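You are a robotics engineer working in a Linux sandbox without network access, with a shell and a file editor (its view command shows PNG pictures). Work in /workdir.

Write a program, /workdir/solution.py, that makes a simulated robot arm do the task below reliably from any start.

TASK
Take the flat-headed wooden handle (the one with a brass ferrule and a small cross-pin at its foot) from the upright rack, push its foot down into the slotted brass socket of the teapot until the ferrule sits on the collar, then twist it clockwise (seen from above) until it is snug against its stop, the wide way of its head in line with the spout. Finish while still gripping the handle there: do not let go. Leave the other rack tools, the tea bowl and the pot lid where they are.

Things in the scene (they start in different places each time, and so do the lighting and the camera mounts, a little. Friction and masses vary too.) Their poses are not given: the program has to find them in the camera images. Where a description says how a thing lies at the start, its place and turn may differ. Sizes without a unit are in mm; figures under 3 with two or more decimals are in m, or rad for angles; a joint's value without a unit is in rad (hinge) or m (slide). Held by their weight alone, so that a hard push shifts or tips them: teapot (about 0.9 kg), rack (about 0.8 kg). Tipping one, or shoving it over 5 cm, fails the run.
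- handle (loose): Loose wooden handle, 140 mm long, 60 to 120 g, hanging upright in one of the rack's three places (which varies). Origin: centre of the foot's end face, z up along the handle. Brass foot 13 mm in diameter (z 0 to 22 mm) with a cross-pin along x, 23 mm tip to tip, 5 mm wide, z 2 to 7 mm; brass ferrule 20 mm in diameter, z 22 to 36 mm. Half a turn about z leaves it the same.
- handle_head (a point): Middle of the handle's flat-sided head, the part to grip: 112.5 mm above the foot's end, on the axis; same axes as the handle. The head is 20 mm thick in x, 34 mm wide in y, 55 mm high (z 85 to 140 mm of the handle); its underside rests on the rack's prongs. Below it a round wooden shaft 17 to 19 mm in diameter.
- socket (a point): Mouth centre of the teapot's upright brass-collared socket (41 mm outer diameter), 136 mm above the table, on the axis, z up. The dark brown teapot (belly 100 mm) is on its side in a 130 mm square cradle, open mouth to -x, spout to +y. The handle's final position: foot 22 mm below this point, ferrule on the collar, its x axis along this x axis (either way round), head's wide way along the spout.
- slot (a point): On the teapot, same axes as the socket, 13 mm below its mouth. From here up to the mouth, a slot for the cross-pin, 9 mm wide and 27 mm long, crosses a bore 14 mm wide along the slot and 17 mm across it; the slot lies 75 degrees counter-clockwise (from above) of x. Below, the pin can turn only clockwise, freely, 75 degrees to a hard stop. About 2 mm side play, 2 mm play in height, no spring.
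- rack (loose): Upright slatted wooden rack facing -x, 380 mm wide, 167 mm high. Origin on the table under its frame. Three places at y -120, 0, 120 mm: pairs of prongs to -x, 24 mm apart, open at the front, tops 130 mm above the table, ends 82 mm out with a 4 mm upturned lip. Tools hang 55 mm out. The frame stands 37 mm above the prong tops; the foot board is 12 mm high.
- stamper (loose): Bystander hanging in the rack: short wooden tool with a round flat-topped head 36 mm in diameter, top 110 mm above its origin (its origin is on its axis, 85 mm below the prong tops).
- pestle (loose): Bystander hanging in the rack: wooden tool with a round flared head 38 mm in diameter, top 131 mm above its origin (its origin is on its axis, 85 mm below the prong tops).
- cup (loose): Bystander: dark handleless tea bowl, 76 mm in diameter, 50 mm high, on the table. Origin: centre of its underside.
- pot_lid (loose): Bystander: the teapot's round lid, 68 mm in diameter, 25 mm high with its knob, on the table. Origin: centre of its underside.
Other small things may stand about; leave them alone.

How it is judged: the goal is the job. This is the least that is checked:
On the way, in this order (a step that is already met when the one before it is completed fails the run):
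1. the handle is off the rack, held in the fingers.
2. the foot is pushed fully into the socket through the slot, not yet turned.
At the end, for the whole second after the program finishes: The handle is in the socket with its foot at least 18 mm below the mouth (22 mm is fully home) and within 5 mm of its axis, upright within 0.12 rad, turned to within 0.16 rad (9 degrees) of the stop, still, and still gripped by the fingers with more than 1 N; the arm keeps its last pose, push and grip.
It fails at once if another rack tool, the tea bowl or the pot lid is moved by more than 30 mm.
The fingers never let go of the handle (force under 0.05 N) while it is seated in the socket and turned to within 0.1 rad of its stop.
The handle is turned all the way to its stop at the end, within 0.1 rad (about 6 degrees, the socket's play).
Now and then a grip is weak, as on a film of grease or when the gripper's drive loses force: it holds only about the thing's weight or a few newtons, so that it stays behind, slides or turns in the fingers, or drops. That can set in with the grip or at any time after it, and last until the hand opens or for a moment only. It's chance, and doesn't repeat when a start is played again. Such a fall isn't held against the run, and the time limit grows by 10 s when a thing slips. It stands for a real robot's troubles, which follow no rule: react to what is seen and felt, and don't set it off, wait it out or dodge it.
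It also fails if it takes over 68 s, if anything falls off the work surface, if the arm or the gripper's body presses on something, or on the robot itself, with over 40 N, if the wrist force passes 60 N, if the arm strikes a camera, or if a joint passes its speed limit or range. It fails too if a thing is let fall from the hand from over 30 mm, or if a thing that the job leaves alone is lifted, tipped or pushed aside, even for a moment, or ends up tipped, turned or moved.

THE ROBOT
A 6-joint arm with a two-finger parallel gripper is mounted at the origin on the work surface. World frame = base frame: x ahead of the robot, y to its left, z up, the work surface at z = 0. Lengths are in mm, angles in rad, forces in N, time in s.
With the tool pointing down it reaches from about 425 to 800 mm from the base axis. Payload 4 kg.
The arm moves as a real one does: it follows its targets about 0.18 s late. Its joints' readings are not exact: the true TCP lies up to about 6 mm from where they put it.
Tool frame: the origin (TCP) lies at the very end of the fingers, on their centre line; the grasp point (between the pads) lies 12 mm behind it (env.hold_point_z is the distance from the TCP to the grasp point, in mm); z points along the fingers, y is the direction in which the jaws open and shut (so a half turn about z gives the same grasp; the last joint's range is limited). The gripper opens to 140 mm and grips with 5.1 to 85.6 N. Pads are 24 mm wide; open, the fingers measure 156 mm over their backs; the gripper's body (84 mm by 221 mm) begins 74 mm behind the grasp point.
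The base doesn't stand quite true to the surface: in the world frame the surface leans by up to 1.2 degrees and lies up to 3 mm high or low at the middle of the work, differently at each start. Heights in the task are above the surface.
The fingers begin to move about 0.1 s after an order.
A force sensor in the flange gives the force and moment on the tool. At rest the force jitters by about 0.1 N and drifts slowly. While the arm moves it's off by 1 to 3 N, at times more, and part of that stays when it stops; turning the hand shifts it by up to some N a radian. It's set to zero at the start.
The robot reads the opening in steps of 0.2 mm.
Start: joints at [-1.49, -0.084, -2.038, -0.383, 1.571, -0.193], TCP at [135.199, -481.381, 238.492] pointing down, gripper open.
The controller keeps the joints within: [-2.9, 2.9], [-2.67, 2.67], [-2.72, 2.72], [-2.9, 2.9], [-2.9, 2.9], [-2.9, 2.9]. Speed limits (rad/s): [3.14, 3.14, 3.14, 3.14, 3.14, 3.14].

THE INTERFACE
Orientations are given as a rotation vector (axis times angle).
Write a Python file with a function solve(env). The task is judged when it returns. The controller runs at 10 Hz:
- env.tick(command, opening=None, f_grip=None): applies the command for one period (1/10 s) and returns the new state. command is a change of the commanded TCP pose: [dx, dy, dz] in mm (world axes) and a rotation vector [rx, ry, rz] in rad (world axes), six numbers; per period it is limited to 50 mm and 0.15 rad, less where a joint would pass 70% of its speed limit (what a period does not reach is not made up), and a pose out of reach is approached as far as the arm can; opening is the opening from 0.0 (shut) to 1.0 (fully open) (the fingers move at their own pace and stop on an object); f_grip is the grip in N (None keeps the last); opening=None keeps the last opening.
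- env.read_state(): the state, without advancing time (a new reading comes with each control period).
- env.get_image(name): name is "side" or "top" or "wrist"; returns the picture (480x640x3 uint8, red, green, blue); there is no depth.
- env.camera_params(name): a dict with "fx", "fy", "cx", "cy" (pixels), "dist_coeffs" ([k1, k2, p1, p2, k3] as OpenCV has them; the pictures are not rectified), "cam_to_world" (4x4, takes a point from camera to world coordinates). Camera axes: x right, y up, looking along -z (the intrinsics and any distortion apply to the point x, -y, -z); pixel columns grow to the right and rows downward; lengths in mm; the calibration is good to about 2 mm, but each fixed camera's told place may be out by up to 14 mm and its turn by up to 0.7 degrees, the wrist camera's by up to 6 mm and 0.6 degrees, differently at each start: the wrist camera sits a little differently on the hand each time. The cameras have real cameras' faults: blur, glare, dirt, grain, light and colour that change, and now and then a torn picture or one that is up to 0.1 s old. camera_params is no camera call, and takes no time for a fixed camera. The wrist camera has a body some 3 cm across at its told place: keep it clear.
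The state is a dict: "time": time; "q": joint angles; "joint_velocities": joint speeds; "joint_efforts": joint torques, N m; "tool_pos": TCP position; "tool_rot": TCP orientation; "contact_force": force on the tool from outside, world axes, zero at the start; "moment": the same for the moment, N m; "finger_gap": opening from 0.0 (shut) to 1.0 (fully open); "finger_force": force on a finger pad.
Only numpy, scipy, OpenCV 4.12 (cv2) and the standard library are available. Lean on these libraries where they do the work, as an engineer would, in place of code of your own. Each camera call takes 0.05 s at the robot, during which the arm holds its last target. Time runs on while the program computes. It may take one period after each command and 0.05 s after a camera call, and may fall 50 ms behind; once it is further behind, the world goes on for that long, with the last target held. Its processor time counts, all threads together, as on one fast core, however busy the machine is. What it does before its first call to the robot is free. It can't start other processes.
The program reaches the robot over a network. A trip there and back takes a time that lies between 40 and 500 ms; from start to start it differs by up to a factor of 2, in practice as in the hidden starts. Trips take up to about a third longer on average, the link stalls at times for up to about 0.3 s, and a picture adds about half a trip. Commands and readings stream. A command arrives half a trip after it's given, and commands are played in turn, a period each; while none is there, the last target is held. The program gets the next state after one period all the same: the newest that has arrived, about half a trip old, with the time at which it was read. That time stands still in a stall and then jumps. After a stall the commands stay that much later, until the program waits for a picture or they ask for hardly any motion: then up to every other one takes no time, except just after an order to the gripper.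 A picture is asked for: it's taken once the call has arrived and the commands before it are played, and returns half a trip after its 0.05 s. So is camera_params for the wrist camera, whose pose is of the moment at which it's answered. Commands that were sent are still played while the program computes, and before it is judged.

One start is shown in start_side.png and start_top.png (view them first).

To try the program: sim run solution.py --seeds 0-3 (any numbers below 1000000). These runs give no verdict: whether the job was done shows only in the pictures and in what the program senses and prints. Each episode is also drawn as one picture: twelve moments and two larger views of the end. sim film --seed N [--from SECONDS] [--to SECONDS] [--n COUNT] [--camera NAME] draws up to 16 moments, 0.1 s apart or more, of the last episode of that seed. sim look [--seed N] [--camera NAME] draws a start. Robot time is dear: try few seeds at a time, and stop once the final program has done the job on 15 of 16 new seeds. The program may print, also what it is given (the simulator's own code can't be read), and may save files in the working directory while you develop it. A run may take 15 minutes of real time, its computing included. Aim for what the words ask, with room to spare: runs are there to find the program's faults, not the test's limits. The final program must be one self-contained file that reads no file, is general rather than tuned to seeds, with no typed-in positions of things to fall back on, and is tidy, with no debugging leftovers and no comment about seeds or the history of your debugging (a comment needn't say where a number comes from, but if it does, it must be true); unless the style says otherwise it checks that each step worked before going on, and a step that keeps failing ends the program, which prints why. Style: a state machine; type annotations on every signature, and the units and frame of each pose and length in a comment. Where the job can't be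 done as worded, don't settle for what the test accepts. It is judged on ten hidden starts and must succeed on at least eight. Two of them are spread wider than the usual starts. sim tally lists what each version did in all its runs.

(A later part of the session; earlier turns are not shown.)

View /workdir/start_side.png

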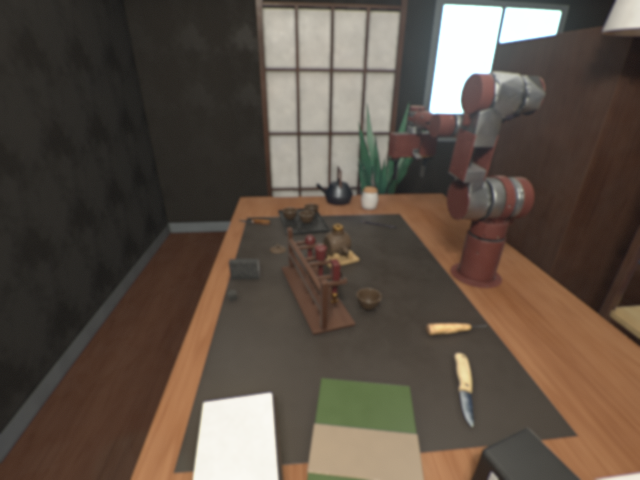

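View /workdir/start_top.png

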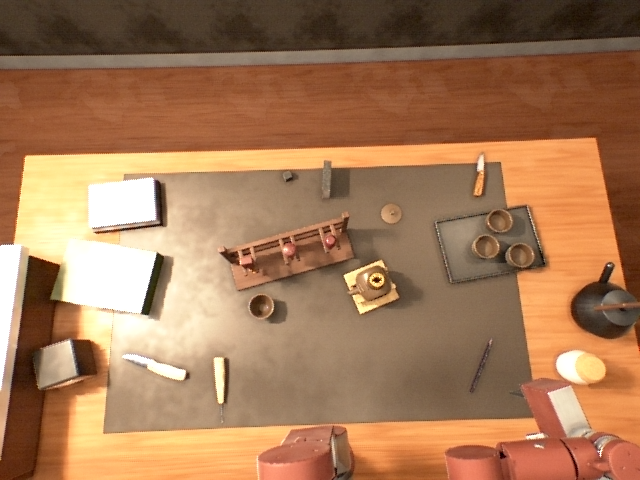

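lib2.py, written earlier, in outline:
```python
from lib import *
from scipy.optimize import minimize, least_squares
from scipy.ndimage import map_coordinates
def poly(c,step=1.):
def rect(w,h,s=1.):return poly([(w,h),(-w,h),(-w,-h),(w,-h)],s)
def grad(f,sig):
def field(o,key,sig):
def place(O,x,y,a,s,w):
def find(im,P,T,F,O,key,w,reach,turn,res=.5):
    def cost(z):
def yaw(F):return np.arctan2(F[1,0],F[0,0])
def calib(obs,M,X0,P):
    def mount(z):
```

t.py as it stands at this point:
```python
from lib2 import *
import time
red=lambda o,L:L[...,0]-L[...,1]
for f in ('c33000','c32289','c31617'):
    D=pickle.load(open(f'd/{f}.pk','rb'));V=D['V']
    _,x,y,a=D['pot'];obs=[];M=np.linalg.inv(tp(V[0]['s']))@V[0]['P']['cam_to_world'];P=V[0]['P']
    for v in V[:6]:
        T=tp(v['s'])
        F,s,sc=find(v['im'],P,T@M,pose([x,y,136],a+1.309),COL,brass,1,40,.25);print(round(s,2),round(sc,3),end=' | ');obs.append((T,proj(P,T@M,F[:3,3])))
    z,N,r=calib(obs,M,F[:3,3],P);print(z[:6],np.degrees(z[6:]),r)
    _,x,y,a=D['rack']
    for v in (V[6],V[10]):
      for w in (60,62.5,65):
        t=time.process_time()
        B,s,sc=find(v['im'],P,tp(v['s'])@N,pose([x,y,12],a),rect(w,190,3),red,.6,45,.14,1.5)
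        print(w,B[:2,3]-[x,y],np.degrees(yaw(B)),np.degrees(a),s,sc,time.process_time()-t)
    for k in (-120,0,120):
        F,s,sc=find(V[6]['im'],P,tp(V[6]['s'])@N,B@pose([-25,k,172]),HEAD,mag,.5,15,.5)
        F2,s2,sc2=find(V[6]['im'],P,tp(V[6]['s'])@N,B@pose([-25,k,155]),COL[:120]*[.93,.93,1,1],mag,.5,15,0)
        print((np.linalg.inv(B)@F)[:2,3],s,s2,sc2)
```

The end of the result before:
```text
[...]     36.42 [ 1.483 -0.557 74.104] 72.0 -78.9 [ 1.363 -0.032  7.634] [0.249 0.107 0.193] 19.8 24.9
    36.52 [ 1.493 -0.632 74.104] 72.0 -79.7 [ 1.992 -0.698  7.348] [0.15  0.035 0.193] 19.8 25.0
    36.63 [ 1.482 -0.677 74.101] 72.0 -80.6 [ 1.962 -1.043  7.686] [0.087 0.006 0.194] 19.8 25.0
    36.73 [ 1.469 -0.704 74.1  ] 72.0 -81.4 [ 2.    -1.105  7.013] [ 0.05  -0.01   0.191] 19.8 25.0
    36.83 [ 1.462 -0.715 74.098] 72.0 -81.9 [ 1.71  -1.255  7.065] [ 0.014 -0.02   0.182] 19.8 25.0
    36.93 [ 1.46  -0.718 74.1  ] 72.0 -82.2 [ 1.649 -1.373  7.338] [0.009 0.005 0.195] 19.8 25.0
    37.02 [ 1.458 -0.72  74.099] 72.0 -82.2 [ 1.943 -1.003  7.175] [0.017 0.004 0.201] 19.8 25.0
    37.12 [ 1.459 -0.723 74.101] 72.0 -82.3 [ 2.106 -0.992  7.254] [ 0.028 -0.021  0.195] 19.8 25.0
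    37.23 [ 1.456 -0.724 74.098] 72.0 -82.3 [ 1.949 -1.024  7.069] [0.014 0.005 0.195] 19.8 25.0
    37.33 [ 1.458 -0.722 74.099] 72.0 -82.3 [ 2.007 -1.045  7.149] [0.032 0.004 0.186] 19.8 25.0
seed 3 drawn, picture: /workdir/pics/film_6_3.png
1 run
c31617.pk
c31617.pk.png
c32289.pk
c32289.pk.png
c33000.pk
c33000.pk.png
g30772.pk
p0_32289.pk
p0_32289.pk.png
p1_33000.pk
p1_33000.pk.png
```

```bash
cd /workdir; cat > t.py <<'E'
from lib2 import *
D=pickle.load(open('d/g30772.pk','rb'))
A=[cv2.resize(v['im'][180:420,240:420,::-1],None,fx=3,fy=3,interpolation=cv2.INTER_CUBIC) for v in D['V'][-7:] if v['tag']!='pre']
cv2.imwrite('m.png',np.vstack([np.hstack(A[:3]),np.hstack(A[3:])]))
for s in D['log']:
    if 18<s['time']<26: print(round(s['time'],2),s['tool_pos'],s['contact_force'],round(s['finger_gap']*140,1),round(s['finger_force'],1))
E
python3 t.py
```

View /workdir/m.png

View /workdir/pics/film_6_3.png

```text
18.09 [590.396 202.397 144.879] [ 0.005 -0.452 -0.082] 44.8 0.0
18.44 [590.232 202.369 144.282] [ 0.309 -0.761 -0.098] 44.8 0.0
18.53 [590.197 202.364 144.203] [ 0.759 -1.006 -0.243] 44.8 0.0
18.64 [590.167 202.36  144.137] [ 0.623 -1.009 -0.271] 35.7 0.0
18.74 [590.21  202.359 144.186] [ 0.666 -0.878 -0.682] 19.8 24.8
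18.84 [590.195 202.367 144.163] [ 0.236 -0.6    0.209] 19.8 24.8
18.93 [590.195 202.367 144.167] [ 0.42  -0.549 -0.08 ] 19.8 24.8
19.04 [590.195 202.365 144.168] [ 0.4   -0.776 -0.   ] 19.8 24.8
19.13 [590.196 202.365 144.168] [ 0.466 -0.452 -0.073] 19.8 24.8
19.24 [590.192 202.367 144.165] [ 0.477 -0.635  0.021] 19.8 24.8
19.33 [590.192 202.364 144.168] [ 0.499 -0.741  0.016] 19.8 24.8
19.68 [590.201 202.369 144.157] [ 0.09  -0.782  0.949] 19.8 24.8
19.78 [590.2   202.369 144.157] [ 0.104 -0.912  0.723] 19.8 24.8
19.87 [590.193 202.367 144.151] [ 0.341 -0.796  0.841] 19.8 24.8
19.98 [589.045 202.127 144.264] [ 0.013 -0.12  -1.324] 19.8 24.8
20.08 [588.857 202.133 147.312] [-0.076 -0.083 -2.462] 19.8 24.8
20.18 [590.032 202.346 152.774] [ 0.206 -1.365 -1.522] 19.8 24.8
20.27 [590.275 202.39  155.991] [-0.162 -0.419 -1.695] 19.8 24.8
20.37 [590.187 202.38  157.396] [-0.298 -0.045 -1.605] 19.8 24.8
20.48 [589.981 202.306 157.625] [-0.159 -0.246 -2.256] 19.8 24.8
20.83 [590.079 202.334 157.953] [-0.147 -0.348 -2.184] 19.8 24.8
20.93 [590.089 202.357 157.997] [ 0.097 -0.412 -1.815] 19.8 24.8
21.04 [589.859 202.235 158.755] [ 0.371  0.021 -1.863] 19.8 24.8
21.14 [586.946 201.739 159.514] [ 1.013 -0.086 -1.424] 19.8 24.8
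21.24 [581.41  201.09  160.959] [ 0.21  -0.112 -1.699] 19.8 24.8
21.34 [574.607 200.831 163.879] [ 0.006 -0.411 -2.542] 19.8 24.8
21.44 [567.674 200.474 166.748] [ 0.1    0.345 -1.489] 19.8 24.8
21.53 [560.809 200.041 169.115] [-0.315 -0.253 -1.828] 19.8 24.8
21.62 [554.738 199.703 171.651] [ 0.275 -0.37  -1.19 ] 19.8 24.8
21.73 [549.678 199.376 173.605] [ 0.56  -0.289 -0.262] 19.8 24.8
21.84 [545.694 198.781 175.318] [ 0.08  -0.266 -2.271] 19.8 24.8
21.94 [543.655 198.355 183.474] [-0.68  -0.163 -3.569] 19.8 24.8
22.03 [544.156 198.495 201.598] [-0.148 -0.05  -4.027] 19.8 24.8
22.13 [545.302 198.747 228.209] [ 0.638 -1.333 -2.024] 19.8 24.8
22.24 [546.202 198.924 257.861] [-0.48  -0.141 -1.223] 19.8 24.8
22.34 [546.654 199.087 279.2  ] [-1.198  0.952  0.835] 19.8 24.8
22.44 [545.983 198.834 289.299] [ 0.29  -0.244 -0.139] 19.8 24.8
22.54 [544.212 196.041 290.356] [ 0.08   0.312 -1.186] 19.8 24.8
22.63 [543.266 190.068 290.951] [ 0.581  0.559 -0.773] 19.8 24.8
22.74 [541.53  179.209 291.614] [ 1.704  1.061 -1.246] 19.8 24.8
22.83 [539.272 166.866 291.754] [ 0.151 -0.152 -2.   ] 19.8 24.8
22.94 [536.111 148.856 292.066] [0.282 0.355 0.402] 19.8 24.8
23.04 [532.835 129.331 292.522] [ 1.336  0.711 -1.538] 19.8 24.8
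23.14 [529.334 107.375 293.173] [ 0.516 -0.381 -1.295] 19.8 24.8
23.23 [526.104  87.481 293.743] [ 0.578  0.913 -1.   ] 19.8 24.8
23.34 [520.986  57.627 294.246] [ 1.526 -1.088 -1.41 ] 19.8 24.8
23.44 [516.38   30.599 294.743] [ 0.879  1.388 -2.031] 19.8 24.8
23.54 [511.585   2.627 295.217] [ 0.585  0.315 -1.674] 19.8 24.8
23.64 [506.668 -25.922 295.666] [-0.343  0.647 -1.294] 19.8 24.8
23.74 [501.692 -54.679 296.097] [-0.354  0.66  -1.652] 19.8 24.8
23.83 [497.134 -80.91  296.47 ] [ 0.051  1.982 -1.569] 19.8 24.8
23.93 [ 492.186 -106.623  296.468] [-0.706  1.917 -0.886] 19.8 24.8
24.02 [ 487.381 -133.908  297.177] [ 0.961  2.259 -1.006] 19.8 24.8
24.14 [ 482.018 -164.261  297.583] [-2.019  0.525 -1.502] 19.8 24.8
24.24 [ 477.631 -188.515  297.766] [-0.641  1.166 -1.413] 19.8 24.8
24.34 [ 473.578 -210.761  297.915] [-1.096  0.225 -2.855] 19.8 24.8
24.44 [ 469.949 -230.649  298.038] [-2.149 -0.974 -0.635] 19.8 24.8
24.52 [ 467.302 -245.18   298.129] [-1.819 -0.169 -0.97 ] 19.8 24.8
24.64 [ 464.275 -261.935  298.258] [-1.395 -0.642 -1.158] 19.8 24.8
24.74 [ 462.364 -272.565  298.345] [-1.598 -0.833 -1.067] 19.8 24.8
24.84 [ 461.177 -279.346  298.411] [-1.57   0.104 -2.34 ] 19.8 24.8
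24.93 [ 460.948 -282.133  298.558] [-1.74   0.238 -1.484] 19.8 24.8
25.04 [ 461.081 -283.323  298.688] [-1.515  1.373 -1.329] 19.8 24.8
25.38 [ 461.216 -283.955  298.673] [-1.619  0.766 -1.574] 19.8 24.8
25.48 [ 461.2   -284.051  298.664] [-1.648  0.727 -1.382] 19.8 24.8
25.57 [ 461.861 -284.727  298.394] [-1.95   0.396 -0.447] 19.8 24.8
25.69 [ 462.052 -284.883  290.805] [-1.167 -0.632  0.718] 19.8 24.8
25.79 [ 461.62  -284.549  277.439] [-1.492  0.577  0.132] 19.8 24.8
25.89 [ 461.255 -284.256  263.017] [-1.787  0.237 -1.081] 19.8 24.8
25.98 [ 460.706 -283.828  253.153] [-1.793 -0.12  -3.429] 19.8 24.8
```

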